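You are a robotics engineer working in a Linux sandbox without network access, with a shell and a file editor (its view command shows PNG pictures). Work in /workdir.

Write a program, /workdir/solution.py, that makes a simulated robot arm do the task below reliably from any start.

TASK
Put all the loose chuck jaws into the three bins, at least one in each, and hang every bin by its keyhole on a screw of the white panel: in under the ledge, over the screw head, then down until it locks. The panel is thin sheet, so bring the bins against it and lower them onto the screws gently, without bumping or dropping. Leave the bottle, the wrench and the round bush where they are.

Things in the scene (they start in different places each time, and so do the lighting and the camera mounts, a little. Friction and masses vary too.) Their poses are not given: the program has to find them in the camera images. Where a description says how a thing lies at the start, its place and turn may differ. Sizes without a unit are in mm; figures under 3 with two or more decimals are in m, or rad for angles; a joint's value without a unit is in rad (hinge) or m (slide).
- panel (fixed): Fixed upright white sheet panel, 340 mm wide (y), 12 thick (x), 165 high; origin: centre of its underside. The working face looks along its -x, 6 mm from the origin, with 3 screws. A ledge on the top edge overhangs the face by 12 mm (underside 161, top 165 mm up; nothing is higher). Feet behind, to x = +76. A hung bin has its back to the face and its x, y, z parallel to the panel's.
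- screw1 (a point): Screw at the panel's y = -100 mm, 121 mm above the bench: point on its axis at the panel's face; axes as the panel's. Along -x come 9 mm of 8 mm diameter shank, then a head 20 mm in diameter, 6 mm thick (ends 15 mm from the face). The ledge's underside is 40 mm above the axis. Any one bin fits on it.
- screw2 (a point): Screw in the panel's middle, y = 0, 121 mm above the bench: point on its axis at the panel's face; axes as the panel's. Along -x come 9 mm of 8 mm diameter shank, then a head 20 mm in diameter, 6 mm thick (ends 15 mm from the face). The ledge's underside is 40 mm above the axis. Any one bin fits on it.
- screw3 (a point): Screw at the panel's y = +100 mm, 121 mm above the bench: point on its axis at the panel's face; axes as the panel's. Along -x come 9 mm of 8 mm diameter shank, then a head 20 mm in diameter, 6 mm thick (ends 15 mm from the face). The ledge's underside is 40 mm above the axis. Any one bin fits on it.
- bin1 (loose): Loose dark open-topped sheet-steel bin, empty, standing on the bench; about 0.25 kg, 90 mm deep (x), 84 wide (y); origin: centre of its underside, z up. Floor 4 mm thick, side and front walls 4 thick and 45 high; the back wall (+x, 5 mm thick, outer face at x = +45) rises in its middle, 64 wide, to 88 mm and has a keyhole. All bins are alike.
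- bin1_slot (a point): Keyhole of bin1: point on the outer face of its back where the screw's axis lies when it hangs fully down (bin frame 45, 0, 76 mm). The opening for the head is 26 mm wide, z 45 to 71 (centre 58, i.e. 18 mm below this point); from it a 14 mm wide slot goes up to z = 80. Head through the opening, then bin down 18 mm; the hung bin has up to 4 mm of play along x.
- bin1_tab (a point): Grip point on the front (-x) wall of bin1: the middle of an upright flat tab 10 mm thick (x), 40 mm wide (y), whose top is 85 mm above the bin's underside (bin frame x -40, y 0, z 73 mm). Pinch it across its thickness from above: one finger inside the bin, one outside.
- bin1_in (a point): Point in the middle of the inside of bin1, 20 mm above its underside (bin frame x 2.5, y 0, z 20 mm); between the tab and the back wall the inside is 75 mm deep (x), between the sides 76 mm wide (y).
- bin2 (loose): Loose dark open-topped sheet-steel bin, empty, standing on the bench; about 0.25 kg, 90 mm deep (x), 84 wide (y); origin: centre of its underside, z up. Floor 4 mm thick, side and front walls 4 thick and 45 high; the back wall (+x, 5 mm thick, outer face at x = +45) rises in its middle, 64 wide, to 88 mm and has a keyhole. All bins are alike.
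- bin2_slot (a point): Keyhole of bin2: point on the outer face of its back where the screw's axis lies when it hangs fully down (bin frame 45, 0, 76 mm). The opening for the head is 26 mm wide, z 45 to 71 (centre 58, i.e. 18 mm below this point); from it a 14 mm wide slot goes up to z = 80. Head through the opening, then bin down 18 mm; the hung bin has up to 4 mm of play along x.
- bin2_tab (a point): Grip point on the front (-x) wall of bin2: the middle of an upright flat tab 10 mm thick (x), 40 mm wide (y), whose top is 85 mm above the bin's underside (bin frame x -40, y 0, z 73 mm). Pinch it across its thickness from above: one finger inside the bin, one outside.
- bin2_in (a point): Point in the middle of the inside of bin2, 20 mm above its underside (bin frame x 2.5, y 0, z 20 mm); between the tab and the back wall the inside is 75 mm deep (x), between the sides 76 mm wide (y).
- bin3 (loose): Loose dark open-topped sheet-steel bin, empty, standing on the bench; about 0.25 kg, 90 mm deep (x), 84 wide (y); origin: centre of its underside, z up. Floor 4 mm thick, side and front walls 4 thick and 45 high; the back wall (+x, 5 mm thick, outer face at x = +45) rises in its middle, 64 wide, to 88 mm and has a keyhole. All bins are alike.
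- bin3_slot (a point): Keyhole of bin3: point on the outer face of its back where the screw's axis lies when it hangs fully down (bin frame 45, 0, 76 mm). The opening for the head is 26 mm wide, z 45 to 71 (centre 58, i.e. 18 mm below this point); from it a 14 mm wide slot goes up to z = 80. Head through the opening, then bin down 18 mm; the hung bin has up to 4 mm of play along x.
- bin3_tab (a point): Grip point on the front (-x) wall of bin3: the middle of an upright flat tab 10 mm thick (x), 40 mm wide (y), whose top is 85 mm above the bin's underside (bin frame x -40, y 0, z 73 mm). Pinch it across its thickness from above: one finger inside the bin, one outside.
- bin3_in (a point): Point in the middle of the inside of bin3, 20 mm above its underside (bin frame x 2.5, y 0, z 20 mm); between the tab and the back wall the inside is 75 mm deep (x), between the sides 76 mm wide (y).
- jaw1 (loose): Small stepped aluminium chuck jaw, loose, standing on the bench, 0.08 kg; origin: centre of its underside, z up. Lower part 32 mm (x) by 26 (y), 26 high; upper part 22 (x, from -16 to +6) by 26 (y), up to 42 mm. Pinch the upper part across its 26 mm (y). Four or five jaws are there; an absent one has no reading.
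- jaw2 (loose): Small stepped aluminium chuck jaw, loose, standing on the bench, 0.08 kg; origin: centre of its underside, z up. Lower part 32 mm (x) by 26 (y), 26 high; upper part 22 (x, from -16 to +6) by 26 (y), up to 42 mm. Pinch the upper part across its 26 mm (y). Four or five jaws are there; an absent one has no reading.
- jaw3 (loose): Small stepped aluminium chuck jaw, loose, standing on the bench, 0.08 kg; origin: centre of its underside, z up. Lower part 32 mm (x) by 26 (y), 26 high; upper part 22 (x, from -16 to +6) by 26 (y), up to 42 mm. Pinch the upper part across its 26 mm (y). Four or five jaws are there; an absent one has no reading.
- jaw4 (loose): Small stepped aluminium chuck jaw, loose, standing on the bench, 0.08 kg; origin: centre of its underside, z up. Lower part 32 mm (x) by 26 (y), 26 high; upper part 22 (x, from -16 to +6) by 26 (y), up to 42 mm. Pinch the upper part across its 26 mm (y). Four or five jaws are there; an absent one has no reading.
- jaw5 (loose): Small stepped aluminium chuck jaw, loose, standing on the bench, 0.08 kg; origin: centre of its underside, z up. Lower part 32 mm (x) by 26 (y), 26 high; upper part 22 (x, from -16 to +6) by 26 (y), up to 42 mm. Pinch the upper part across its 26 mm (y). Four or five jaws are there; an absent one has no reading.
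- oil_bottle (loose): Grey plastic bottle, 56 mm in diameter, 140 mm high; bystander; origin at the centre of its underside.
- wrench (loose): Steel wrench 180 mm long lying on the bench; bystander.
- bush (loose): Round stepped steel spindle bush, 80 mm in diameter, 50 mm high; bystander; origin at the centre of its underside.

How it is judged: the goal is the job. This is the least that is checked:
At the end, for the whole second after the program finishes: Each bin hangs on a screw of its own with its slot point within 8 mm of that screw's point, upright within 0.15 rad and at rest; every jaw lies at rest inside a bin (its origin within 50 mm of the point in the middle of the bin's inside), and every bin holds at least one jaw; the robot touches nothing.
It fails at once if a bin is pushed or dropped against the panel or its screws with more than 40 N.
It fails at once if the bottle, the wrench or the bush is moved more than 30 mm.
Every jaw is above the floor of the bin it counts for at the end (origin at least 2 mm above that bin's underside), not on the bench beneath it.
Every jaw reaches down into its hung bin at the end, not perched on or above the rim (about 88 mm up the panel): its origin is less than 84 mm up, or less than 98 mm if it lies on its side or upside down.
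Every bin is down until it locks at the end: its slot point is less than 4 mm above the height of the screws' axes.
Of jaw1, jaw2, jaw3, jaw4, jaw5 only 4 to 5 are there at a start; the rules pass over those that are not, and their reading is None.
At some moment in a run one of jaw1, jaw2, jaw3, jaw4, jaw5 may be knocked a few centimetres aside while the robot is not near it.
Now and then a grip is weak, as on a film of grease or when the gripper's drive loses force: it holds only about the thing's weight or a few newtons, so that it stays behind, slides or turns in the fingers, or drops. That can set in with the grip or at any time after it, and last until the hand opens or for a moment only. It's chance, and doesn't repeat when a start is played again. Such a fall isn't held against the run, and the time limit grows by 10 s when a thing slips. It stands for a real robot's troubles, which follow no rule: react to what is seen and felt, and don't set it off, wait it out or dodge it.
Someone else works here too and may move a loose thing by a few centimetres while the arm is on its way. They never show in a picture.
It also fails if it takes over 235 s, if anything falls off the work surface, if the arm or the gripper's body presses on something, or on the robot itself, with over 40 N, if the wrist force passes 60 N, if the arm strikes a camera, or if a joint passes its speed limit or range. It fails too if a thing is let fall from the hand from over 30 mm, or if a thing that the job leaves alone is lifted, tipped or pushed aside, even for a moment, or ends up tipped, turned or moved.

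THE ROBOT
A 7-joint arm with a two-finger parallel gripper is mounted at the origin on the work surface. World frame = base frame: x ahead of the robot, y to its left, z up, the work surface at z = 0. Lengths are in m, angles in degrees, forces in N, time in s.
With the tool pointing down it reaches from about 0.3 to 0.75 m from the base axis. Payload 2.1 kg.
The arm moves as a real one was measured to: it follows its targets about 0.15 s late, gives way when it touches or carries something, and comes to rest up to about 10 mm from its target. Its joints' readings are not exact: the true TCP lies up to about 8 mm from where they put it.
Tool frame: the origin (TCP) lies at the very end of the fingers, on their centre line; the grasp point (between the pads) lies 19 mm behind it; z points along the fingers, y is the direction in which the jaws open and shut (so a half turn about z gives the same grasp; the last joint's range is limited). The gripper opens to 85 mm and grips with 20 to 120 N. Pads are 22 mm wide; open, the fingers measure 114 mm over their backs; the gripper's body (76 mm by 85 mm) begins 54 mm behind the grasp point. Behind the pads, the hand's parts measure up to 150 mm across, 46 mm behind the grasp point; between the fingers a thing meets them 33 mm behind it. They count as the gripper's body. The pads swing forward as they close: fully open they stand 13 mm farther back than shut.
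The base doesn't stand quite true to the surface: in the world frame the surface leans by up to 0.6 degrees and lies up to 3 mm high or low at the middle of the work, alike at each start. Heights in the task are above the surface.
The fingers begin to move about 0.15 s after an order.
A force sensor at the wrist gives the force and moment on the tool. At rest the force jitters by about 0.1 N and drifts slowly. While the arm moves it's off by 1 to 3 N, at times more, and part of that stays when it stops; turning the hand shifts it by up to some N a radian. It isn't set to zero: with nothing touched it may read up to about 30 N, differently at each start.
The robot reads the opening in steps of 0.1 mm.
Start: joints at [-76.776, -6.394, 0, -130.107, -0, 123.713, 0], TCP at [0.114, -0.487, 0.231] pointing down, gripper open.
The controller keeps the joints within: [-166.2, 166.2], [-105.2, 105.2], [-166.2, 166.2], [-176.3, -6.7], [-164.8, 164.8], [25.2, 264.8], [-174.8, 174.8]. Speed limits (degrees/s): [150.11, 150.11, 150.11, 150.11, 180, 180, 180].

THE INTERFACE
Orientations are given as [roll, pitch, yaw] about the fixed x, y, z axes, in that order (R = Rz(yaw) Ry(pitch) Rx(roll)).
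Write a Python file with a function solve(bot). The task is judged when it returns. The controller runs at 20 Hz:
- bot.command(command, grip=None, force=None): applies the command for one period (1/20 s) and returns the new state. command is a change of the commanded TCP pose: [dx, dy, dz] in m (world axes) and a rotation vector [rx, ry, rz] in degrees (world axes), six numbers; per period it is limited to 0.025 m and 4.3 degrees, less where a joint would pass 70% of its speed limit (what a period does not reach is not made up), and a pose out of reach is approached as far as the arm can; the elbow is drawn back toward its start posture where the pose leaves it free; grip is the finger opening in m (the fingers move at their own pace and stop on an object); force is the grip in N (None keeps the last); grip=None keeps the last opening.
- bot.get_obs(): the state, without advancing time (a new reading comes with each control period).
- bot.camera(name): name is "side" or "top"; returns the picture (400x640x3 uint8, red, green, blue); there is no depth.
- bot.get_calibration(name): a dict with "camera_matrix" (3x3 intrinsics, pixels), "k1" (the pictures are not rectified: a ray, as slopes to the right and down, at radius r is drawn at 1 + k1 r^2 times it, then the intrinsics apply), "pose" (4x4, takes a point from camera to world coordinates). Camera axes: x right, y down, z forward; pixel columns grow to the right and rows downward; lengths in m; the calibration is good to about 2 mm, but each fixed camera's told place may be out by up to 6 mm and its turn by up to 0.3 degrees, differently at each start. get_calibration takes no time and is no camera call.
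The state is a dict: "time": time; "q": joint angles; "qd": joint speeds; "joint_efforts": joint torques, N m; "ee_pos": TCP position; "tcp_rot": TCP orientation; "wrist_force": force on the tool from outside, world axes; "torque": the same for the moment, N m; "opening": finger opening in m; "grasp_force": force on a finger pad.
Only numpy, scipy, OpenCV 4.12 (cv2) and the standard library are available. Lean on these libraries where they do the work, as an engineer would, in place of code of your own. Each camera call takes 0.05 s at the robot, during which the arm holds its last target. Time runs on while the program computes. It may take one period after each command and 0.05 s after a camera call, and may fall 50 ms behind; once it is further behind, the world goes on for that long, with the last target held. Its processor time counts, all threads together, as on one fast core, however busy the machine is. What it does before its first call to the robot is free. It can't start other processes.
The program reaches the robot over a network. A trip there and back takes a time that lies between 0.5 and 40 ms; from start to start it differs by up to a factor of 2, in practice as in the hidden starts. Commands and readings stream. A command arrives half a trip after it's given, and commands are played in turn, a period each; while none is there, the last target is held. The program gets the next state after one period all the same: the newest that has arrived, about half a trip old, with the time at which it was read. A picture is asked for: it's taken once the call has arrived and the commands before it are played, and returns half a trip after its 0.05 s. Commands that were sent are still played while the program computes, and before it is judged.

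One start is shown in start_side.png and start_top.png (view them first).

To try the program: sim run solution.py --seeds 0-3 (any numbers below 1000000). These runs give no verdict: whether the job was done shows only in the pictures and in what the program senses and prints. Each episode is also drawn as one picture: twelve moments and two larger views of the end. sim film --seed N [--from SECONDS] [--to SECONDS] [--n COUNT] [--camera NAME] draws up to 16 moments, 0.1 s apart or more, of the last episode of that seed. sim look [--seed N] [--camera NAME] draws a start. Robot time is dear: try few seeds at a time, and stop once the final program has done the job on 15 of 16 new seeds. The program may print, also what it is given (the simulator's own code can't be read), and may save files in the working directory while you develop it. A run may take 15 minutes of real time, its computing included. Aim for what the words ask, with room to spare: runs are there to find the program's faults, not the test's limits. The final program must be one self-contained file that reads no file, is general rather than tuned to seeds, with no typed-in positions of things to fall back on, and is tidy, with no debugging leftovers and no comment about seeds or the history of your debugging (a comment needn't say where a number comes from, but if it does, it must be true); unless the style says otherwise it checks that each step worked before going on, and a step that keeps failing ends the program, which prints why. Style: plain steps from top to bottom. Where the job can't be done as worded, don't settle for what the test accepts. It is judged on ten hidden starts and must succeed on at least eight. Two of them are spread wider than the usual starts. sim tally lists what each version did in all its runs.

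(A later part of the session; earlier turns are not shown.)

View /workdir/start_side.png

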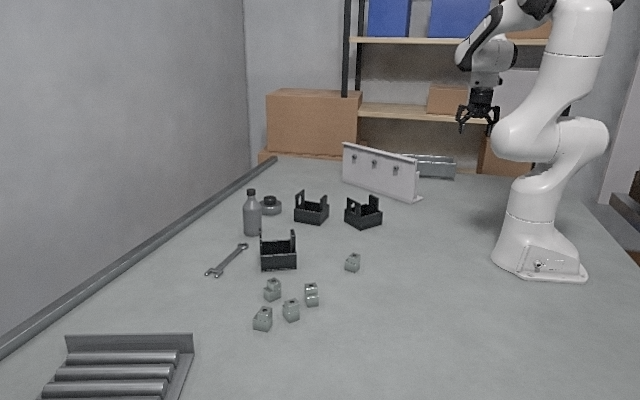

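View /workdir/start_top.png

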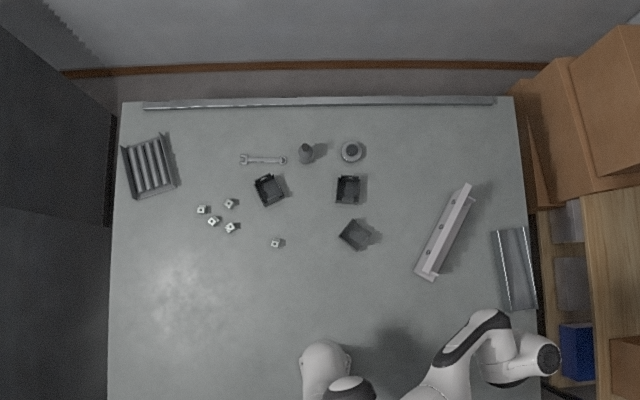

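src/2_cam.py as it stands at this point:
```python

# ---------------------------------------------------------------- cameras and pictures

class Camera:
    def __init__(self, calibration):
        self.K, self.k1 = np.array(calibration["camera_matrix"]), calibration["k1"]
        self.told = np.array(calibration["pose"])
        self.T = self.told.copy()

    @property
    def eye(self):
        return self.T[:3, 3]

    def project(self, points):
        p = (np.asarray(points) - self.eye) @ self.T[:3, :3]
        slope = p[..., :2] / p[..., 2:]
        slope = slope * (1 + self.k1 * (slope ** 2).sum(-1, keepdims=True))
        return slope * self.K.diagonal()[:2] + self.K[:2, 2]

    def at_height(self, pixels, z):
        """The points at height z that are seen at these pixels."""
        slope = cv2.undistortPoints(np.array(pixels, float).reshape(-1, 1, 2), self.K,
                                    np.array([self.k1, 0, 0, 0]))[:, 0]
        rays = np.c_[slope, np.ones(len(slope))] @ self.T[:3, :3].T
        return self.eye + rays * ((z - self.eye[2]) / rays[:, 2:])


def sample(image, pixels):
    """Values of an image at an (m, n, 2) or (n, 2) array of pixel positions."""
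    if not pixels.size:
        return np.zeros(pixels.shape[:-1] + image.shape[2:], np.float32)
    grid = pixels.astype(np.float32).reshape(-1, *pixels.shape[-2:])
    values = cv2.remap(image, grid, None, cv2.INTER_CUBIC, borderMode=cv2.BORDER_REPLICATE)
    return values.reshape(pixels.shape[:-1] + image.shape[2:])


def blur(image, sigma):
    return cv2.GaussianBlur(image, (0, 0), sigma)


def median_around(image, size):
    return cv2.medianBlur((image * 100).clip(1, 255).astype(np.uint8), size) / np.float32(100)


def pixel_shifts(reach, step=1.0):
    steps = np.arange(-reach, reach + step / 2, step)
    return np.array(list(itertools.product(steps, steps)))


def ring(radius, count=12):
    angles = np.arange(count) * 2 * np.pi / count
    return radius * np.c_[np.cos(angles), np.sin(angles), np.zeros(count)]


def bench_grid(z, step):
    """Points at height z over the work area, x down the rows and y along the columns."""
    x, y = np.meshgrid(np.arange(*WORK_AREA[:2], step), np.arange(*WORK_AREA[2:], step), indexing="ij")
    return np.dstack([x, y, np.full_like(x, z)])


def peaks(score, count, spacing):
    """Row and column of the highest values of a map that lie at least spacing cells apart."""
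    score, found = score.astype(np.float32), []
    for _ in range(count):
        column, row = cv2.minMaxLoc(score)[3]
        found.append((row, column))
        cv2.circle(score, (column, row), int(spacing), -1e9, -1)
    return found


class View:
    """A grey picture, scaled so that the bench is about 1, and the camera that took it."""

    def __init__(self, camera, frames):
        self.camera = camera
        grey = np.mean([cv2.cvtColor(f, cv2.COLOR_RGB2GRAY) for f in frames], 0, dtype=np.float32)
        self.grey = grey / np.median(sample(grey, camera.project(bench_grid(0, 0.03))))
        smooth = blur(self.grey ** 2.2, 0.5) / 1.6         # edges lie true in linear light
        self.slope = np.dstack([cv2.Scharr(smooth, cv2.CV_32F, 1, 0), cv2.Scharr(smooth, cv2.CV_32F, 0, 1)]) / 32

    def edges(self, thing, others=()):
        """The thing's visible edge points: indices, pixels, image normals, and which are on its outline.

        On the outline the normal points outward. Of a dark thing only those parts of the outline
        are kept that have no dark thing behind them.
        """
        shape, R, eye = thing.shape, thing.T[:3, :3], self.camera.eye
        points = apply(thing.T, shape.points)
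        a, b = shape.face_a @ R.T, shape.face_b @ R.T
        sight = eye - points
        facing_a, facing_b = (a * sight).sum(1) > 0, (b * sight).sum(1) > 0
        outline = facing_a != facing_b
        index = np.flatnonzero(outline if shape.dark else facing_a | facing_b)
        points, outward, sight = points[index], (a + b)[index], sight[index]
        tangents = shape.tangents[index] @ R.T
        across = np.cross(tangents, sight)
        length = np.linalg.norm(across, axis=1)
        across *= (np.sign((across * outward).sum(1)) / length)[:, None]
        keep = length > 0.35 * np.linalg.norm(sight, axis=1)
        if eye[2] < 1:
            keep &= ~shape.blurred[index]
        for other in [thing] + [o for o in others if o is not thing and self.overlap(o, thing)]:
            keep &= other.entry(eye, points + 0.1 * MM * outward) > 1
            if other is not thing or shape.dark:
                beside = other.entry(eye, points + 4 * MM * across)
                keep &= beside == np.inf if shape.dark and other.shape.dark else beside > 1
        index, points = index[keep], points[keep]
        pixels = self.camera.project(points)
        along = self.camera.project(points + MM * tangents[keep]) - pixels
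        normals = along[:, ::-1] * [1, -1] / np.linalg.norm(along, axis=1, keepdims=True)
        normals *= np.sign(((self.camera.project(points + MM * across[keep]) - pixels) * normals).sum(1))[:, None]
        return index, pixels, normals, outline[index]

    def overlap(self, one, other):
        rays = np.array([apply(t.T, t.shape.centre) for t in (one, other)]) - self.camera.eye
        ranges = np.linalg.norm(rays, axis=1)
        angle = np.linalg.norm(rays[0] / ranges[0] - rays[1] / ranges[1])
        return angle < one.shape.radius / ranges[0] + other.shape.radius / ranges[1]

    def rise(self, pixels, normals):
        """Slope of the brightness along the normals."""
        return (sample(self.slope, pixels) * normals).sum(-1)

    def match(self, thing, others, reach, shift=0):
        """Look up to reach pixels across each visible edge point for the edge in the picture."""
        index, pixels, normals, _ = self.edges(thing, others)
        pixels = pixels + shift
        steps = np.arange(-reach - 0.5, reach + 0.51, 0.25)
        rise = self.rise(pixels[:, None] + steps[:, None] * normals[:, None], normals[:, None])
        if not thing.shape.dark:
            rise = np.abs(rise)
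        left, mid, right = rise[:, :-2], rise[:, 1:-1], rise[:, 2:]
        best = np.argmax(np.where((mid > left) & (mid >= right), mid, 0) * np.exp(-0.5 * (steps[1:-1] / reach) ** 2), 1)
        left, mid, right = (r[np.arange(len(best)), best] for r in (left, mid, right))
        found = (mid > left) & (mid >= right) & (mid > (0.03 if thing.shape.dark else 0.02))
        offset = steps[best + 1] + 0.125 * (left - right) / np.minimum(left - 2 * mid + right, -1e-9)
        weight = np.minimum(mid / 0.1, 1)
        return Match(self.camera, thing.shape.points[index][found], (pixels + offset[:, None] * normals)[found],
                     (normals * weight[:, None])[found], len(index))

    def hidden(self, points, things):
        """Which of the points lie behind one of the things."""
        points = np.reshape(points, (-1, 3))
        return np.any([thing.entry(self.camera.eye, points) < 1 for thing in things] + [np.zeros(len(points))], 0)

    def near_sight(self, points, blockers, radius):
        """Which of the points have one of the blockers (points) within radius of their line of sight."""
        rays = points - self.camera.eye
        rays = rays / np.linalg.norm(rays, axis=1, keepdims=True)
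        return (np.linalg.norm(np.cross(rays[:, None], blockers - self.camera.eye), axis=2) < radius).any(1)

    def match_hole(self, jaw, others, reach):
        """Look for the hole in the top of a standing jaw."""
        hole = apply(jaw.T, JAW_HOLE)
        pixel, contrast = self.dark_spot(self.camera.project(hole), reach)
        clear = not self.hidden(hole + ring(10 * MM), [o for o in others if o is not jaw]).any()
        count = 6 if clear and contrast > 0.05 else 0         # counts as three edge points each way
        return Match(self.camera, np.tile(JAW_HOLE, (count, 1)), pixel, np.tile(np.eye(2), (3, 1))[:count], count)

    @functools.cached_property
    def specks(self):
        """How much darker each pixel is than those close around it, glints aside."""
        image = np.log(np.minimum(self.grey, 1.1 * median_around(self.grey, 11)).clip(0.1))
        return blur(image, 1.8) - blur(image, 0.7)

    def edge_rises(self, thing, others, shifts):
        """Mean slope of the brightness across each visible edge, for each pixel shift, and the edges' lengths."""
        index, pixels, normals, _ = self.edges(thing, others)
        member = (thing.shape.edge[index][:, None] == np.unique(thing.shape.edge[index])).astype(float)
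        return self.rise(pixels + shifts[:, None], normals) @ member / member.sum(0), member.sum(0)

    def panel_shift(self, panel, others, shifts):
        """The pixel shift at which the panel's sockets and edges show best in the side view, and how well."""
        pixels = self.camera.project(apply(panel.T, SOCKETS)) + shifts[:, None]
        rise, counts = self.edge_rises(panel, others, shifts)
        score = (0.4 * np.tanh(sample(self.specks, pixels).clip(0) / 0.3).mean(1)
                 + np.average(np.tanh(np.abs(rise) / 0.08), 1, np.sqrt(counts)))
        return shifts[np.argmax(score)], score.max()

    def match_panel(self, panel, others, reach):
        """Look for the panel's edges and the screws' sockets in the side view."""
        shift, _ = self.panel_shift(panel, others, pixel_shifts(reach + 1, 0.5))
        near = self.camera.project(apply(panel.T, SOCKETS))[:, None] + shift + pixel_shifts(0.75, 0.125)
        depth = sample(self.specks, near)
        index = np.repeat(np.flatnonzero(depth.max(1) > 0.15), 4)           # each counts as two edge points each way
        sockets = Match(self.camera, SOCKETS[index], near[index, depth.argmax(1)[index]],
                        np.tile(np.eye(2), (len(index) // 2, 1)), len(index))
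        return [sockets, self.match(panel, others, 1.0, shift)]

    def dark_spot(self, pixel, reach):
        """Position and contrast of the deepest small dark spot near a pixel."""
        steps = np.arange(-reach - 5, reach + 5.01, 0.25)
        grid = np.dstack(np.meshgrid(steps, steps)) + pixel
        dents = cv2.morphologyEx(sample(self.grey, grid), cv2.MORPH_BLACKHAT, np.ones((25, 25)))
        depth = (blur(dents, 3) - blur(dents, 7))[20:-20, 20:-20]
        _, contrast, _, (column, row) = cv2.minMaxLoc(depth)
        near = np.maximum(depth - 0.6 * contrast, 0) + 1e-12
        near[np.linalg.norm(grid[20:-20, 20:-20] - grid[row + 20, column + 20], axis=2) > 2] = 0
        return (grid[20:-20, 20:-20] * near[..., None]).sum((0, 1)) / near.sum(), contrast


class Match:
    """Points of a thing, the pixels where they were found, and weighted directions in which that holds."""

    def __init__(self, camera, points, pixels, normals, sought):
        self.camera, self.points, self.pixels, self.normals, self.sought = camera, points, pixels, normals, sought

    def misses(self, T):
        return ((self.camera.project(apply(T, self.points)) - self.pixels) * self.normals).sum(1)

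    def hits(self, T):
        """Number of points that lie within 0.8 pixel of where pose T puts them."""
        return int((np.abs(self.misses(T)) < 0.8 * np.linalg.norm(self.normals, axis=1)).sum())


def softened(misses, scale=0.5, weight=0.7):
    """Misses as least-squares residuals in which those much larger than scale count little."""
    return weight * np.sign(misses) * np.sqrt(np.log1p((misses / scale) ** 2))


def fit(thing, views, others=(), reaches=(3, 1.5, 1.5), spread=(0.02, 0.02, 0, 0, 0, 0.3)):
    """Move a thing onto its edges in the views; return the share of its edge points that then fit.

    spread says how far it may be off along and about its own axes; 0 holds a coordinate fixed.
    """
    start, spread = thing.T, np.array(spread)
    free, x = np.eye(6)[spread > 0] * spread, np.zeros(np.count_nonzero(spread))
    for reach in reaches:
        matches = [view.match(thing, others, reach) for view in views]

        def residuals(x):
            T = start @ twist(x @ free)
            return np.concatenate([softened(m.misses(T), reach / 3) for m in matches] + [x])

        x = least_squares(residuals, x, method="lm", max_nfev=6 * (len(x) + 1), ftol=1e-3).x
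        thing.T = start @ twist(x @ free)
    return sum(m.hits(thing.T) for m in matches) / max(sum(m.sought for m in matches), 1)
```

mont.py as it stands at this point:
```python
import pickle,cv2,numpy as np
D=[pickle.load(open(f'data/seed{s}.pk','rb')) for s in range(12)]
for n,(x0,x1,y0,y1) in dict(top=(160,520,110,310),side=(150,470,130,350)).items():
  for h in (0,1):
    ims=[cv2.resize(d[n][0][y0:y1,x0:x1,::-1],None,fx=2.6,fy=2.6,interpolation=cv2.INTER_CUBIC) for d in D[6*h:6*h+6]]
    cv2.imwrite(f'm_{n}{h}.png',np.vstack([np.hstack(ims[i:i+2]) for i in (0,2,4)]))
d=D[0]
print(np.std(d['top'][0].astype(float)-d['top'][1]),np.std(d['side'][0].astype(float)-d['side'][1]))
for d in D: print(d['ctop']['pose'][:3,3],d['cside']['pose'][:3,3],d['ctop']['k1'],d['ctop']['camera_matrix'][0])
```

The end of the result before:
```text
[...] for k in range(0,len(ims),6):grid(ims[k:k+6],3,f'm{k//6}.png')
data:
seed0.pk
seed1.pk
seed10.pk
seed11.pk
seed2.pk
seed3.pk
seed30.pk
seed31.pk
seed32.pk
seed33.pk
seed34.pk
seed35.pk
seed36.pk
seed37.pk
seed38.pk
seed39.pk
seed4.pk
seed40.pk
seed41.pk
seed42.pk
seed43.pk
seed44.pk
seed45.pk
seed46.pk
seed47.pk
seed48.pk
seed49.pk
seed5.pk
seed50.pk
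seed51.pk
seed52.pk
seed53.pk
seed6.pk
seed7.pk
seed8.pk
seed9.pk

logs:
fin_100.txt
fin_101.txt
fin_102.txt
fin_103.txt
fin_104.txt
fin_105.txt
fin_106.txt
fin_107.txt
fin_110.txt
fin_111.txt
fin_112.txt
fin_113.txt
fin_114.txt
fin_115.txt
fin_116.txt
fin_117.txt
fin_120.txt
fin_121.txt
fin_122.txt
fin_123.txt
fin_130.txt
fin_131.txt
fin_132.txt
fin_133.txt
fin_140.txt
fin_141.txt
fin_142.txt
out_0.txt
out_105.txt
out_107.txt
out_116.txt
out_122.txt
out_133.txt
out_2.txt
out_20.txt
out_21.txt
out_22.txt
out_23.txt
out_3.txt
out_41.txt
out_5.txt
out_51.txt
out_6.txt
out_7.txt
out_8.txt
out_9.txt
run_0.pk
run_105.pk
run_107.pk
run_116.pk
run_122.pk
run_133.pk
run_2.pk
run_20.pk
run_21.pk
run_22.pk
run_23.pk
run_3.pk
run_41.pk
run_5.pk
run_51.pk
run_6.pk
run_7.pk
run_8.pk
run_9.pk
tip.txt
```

```bash
cd /workdir; cat vl.py; cat > t31.py <<'EOF'
from vl import *
s=sys.argv[1];L,rig=load(s);P=L['pics']
print([(p[1],round(p[0]['time'],1)) for p in P])
top,side=view(rig,P[0]),view(rig,P[1])
th=things(P[-1])
print([(n,T[:2,3]) for n,T in P[-1][4]])
grid([draw(top,[],(170,470,110,290),3,s),draw(side,[],(170,470,110,290),3),draw(top,th,(170,470,110,290),3,s),draw(side,th,(170,470,110,290),3)],2)
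print(spot_holes(top,JAW_HOLE[2]))
EOF
OMP_NUM_THREADS=1 python t31.py 133
```

View /workdir/a.png

View /workdir/pics/film_97_133.png

```text
import pickle,glob,sys
exec(''.join(open(f).read() for f in sorted(glob.glob('src/*.py'))))
np.set_printoptions(precision=2,suppress=True,linewidth=170)
def load(seed):
    L=pickle.load(open(f'logs/run_{seed}.pk','rb'));rig=Rig(Camera(L['cal']['top']),Camera(L['cal']['side']));return L,rig
def view(rig,p):
    rig.set(p[3]);return View(getattr(rig,p[1]),[np.dstack([p[2].astype(np.float32)]*3)])
def things(p):return [Thing(globals()[n],T) for n,T in p[4] if n!='?']
def draw(v,things,box,f,label=''):
    x0,x1,y0,y1=box
    im=cv2.cvtColor(cv2.resize((v.grey[y0:y1,x0:x1]*140).clip(0,255).astype(np.uint8),None,fx=f,fy=f,interpolation=cv2.INTER_CUBIC),cv2.COLOR_GRAY2BGR)
    for t in things:
        for p in v.edges(t,things)[1]: cv2.circle(im,tuple(np.round((p-[x0,y0]+.5)*f-.5).astype(int).tolist()),1,(0,0,255),-1)
    cv2.putText(im,label,(5,20),0,.7,(0,255,255),2)
    return im
def grid(ims,n,name='a.png'):
    while len(ims)%n:ims.append(ims[0]*0)
    cv2.imwrite(name,np.vstack([np.hstack(ims[i:i+n]) for i in range(0,len(ims),n)]))
if __name__=='__main__':
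    L,rig=load(sys.argv[1]);name=sys.argv[2];t0,t1=map(float,sys.argv[3:5]);box=list(map(int,sys.argv[5:9]));f=float(sys.argv[9]);ov=len(sys.argv)>10
    ims=[draw(view(rig,p),things(p) if ov else [],box,f,'%.1f'%p[0]['time']) for p in L['pics'] if p[1]==name and t0<p[0]['time']<t1]
    grid(ims,max(1,int(1900//ims[0].shape[1])))
[('top', 0.2), ('side', 0.4), ('side', 7.1)]
[('BIN', array([ 0.53, -0.01])), ('BIN', array([0.65, 0.05])), ('BIN', array([ 0.57, -0.13])), ('JAW', array([0.52, 0.39])), ('JAW', array([0.56, 0.44])), ('JAW', array([0.35, 0.34])), ('JAW', array([0.66, 0.23])), ('PANEL', array([ 0.48, -0.2 ])), ('BOTTLE', array([0.81, 0.03])), ('BUSH', array([ 0.78, -0.11]))]
(array([[ 0.52,  0.4 ,  0.04],
       [ 0.35,  0.34,  0.04],
       [ 0.56,  0.44,  0.04],
       [ 0.42, -0.15,  0.04],
       [ 0.41, -0.14,  0.04],
       [ 0.67,  0.23,  0.04],
       [ 0.61, -0.25,  0.04],
       [ 0.53,  0.11,  0.04]]), array([0.68, 0.61, 0.67, 0.17, 0.25, 0.43, 0.16, 0.4 ], dtype=float32))
```

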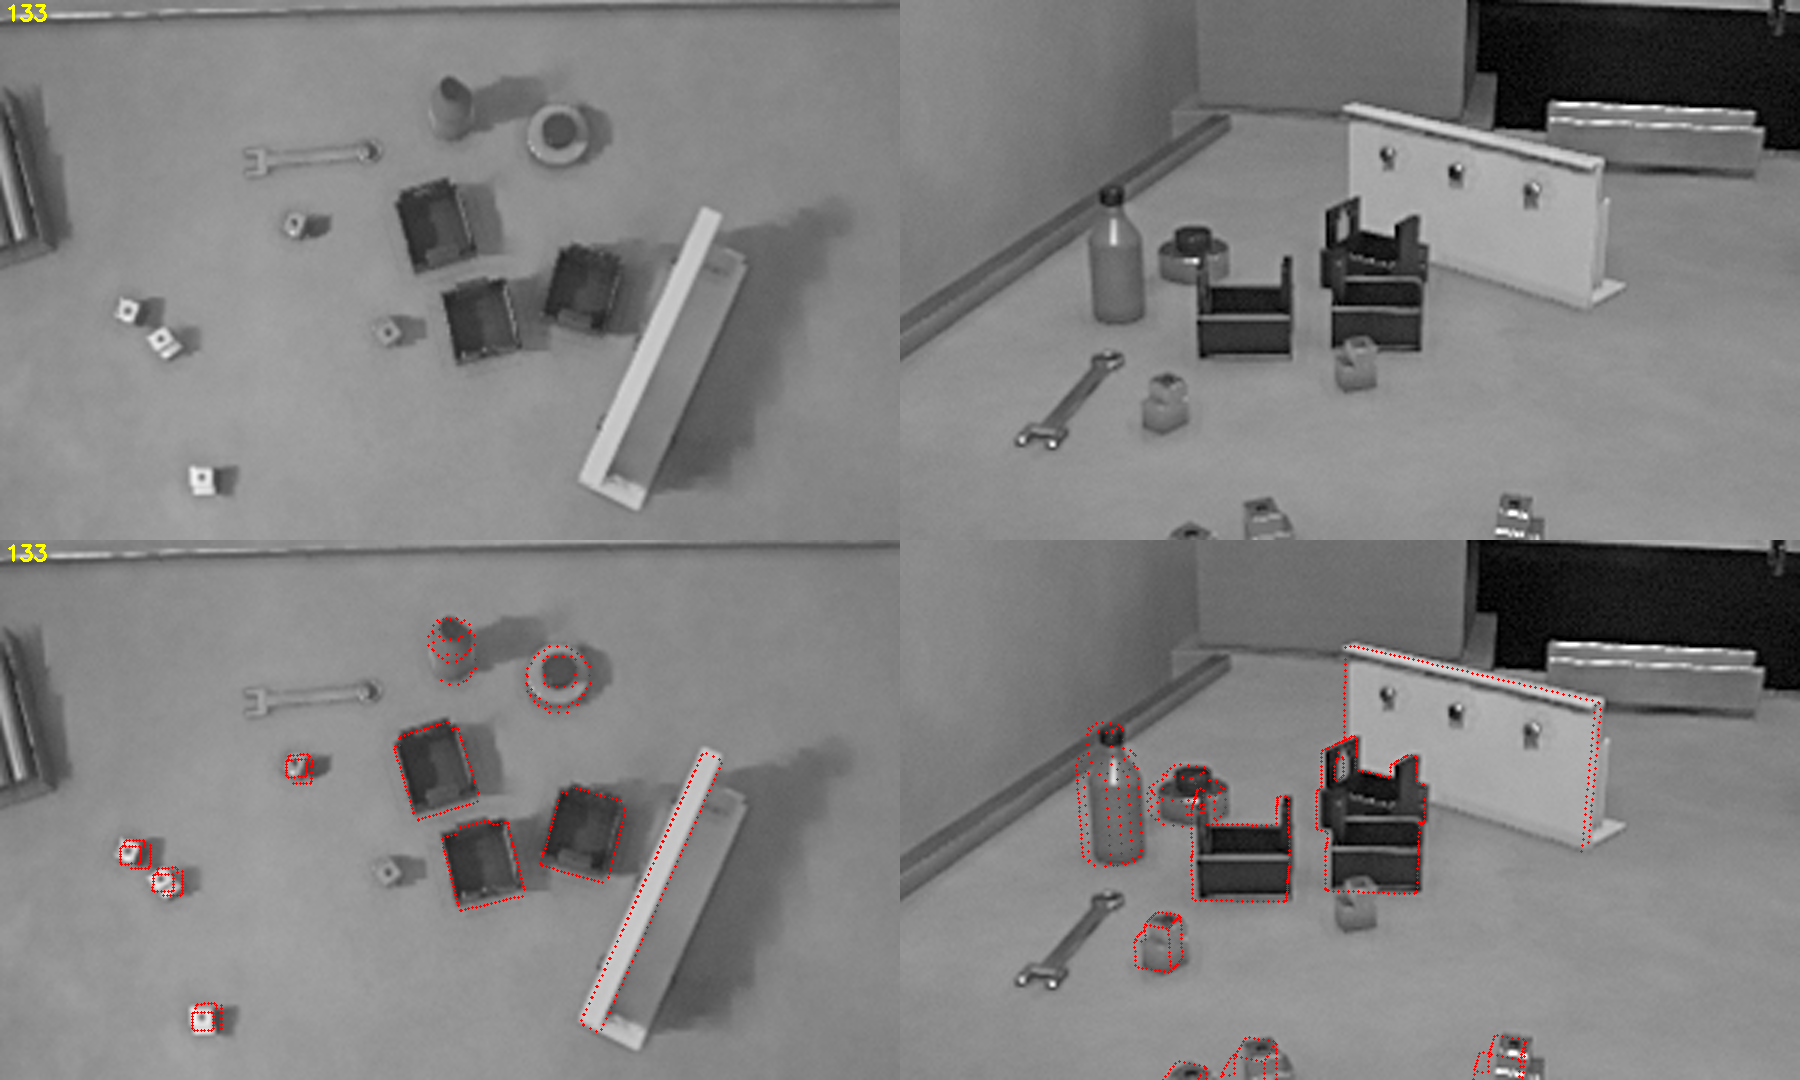

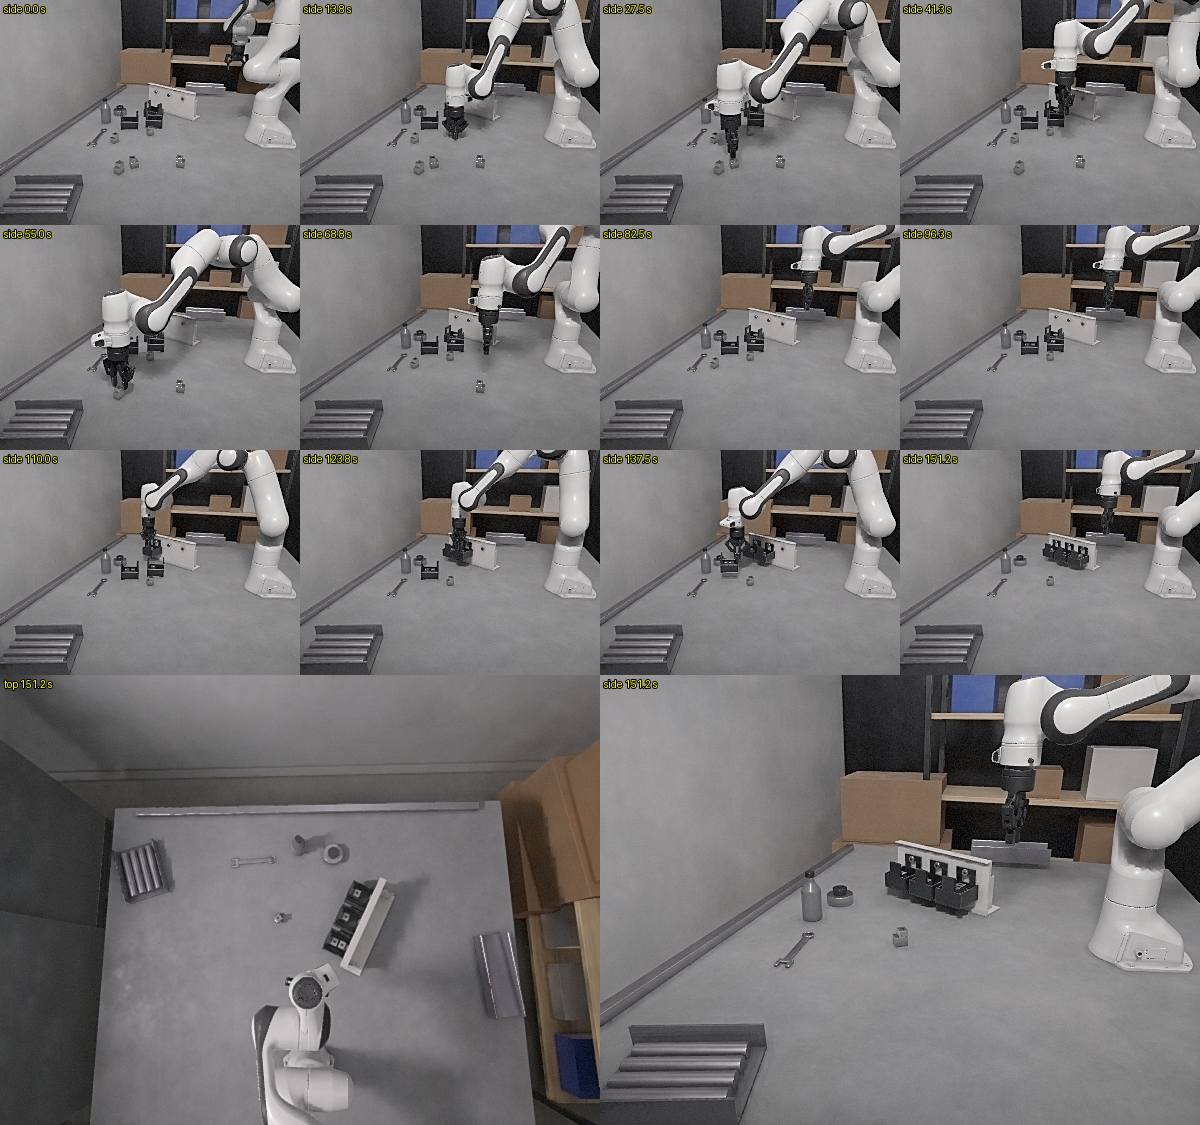

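```bash
cd /workdir; grep -n "def edge_rises" -A22 src/2_cam.py; grep -n "def dark_spot" -A16 src/2_cam.py; cat > t32.py <<'EOF'
from vl import *
import io,contextlib,time
rows=[]
def cands(sc,tag,reach):
    top,side=sc.views
    others = sc.bins + sc.hung + sc.left_alone() + sc.arm.as_things(sc.arm.tcp)
    (spots, contrasts), jaws = spot_holes(top, JAW_HOLE[2]), []
    for spot, fa in itertools.compress(zip(spots, contrasts), sc.in_the_open(spots, 0.06)):
        jaw = StandingJaw(top.camera, top.dark_spot(top.camera.project(spot), 1)[0])
        if any(apart(jaw.T, o.T) < (0.020 if fa > 0.4 else 0.040) for o in jaws):continue
        hs=max(hole_contrast(side, jaw.hole, 1.5), hole_contrast(side, jaw.hole, reach))
        if fa+hs>.72:jaws.append(jaw)
        def cl(v,y):
            r,c=v.edge_rises(jaw_at(jaw.hole,y),others,pixel_shifts(1,.5));return (np.sqrt(np.abs(r).clip(0,.15))@c).max()/max(c.sum(),20)
        E=np.array([[cl(v,y) for v in(top,side)] for y in np.arange(0,360,15)*DEG]);e=E[E.sum(1).argmax()]
        ims=[]
        for v in(top,side):
            c=np.round(v.camera.project(jaw.hole)).astype(int);h=16 if v is top else 24
            ims.append(cv2.resize((cv2.getRectSubPix(v.grey,(2*h,2*h),tuple(map(float,c)))*140).clip(0,255).astype(np.uint8),(110,110),interpolation=cv2.INTER_CUBIC))
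        rows.append((tag,jaw.hole[:2],fa,hs,e[0],e[1],side.hidden(jaw.hole + ring(10 * MM), others).any(),square_yaw(top,jaw.hole)[1],np.hstack(ims)))
def mk(rig,obs):
    arm=Arm.__new__(Arm);arm.state=obs;arm.rig=rig;arm.held=None;arm.spread=85;return arm
with contextlib.redirect_stdout(io.StringIO()):
  for s in [*range(12),*range(30,54)]:
    d=pickle.load(open(f'data/seed{s}.pk','rb'));rig=Rig(Camera(d['ctop']),Camera(d['cside']))
    Scene.picture=lambda self,name,count=2:View(getattr(rig,name),d[name])
    sc=Scene(None,mk(rig,d['obs']));sc.calibrate(1.5);sc.look();cands(sc,f'{s}',2)
  for f in glob.glob('logs/run_*.pk'):
    s=f[9:-3];L,rig=load(s);P=L['pics']
    if s=='133':
        Scene.picture=lambda self,name,count=2:View(getattr(rig,name),[np.dstack([P[name=='side'][2].astype(np.float32)]*3)])
        sc=Scene(None,mk(rig,P[0][0]));sc.calibrate(1.5);sc.look();cands(sc,f'{s}',2);continue
    for i,p in enumerate(P):
        if p[1]!='top' or i<2:continue
        q=P[min(i+2,len(P)-1)];th=things(q)
        sc=Scene.__new__(Scene);sc.views=view(rig,p),view(rig,P[i+1]);sc.arm=mk(rig,p[0]);sc.arm.spread=28
        g=lambda sh:[t for t in th if t.shape is sh]
        sc.bins=g(BIN);sc.hung=[];sc.panel=g(PANEL)[0];sc.bottle=(g(BOTTLE)+[None])[0];sc.bush=find_bush(sc.views[0]);sc.empty_places=[]
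        cands(sc,f'{s}@{p[0]["time"]:.0f}',2)
pickle.dump(rows,open('rows.pk','wb'));print(len(rows))
EOF
OMP_NUM_THREADS=1 python t32.py
```

```text
166:    def edge_rises(self, thing, others, shifts):
167-        """Mean slope of the brightness across each visible edge, for each pixel shift, and the edges' lengths."""
168-        index, pixels, normals, _ = self.edges(thing, others)
169-        member = (thing.shape.edge[index][:, None] == np.unique(thing.shape.edge[index])).astype(float)
170-        return self.rise(pixels + shifts[:, None], normals) @ member / member.sum(0), member.sum(0)
171-
172-    def panel_shift(self, panel, others, shifts):
173-        """The pixel shift at which the panel's sockets and edges show best in the side view, and how well."""
174-        pixels = self.camera.project(apply(panel.T, SOCKETS)) + shifts[:, None]
175-        rise, counts = self.edge_rises(panel, others, shifts)
176-        score = (0.4 * np.tanh(sample(self.specks, pixels).clip(0) / 0.3).mean(1)
177-                 + np.average(np.tanh(np.abs(rise) / 0.08), 1, np.sqrt(counts)))
178-        return shifts[np.argmax(score)], score.max()
179-
180-    def match_panel(self, panel, others, reach):
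181-        """Look for the panel's edges and the screws' sockets in the side view."""
182-        shift, _ = self.panel_shift(panel, others, pixel_shifts(reach + 1, 0.5))
183-        near = self.camera.project(apply(panel.T, SOCKETS))[:, None] + shift + pixel_shifts(0.75, 0.125)
184-        depth = sample(self.specks, near)
185-        index = np.repeat(np.flatnonzero(depth.max(1) > 0.15), 4)           # each counts as two edge points each way
186-        sockets = Match(self.camera, SOCKETS[index], near[index, depth.argmax(1)[index]],
187-                        np.tile(np.eye(2), (len(index) // 2, 1)), len(index))
188-        return [sockets, self.match(panel, others, 1.0, shift)]
190:    def dark_spot(self, pixel, reach):
191-        """Position and contrast of the deepest small dark spot near a pixel."""
192-        steps = np.arange(-reach - 5, reach + 5.01, 0.25)
193-        grid = np.dstack(np.meshgrid(steps, steps)) + pixel
194-        dents = cv2.morphologyEx(sample(self.grey, grid), cv2.MORPH_BLACKHAT, np.ones((25, 25)))
195-        depth = (blur(dents, 3) - blur(dents, 7))[20:-20, 20:-20]
196-        _, contrast, _, (column, row) = cv2.minMaxLoc(depth)
197-        near = np.maximum(depth - 0.6 * contrast, 0) + 1e-12
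198-        near[np.linalg.norm(grid[20:-20, 20:-20] - grid[row + 20, column + 20], axis=2) > 2] = 0
199-        return (grid[20:-20, 20:-20] * near[..., None]).sum((0, 1)) / near.sum(), contrast
200-
201-
202-class Match:
203-    """Points of a thing, the pixels where they were found, and weighted directions in which that holds."""
204-
205-    def __init__(self, camera, points, pixels, normals, sought):
206-        self.camera, self.points, self.pixels, self.normals, self.sought = camera, points, pixels, normals, sought
544
```

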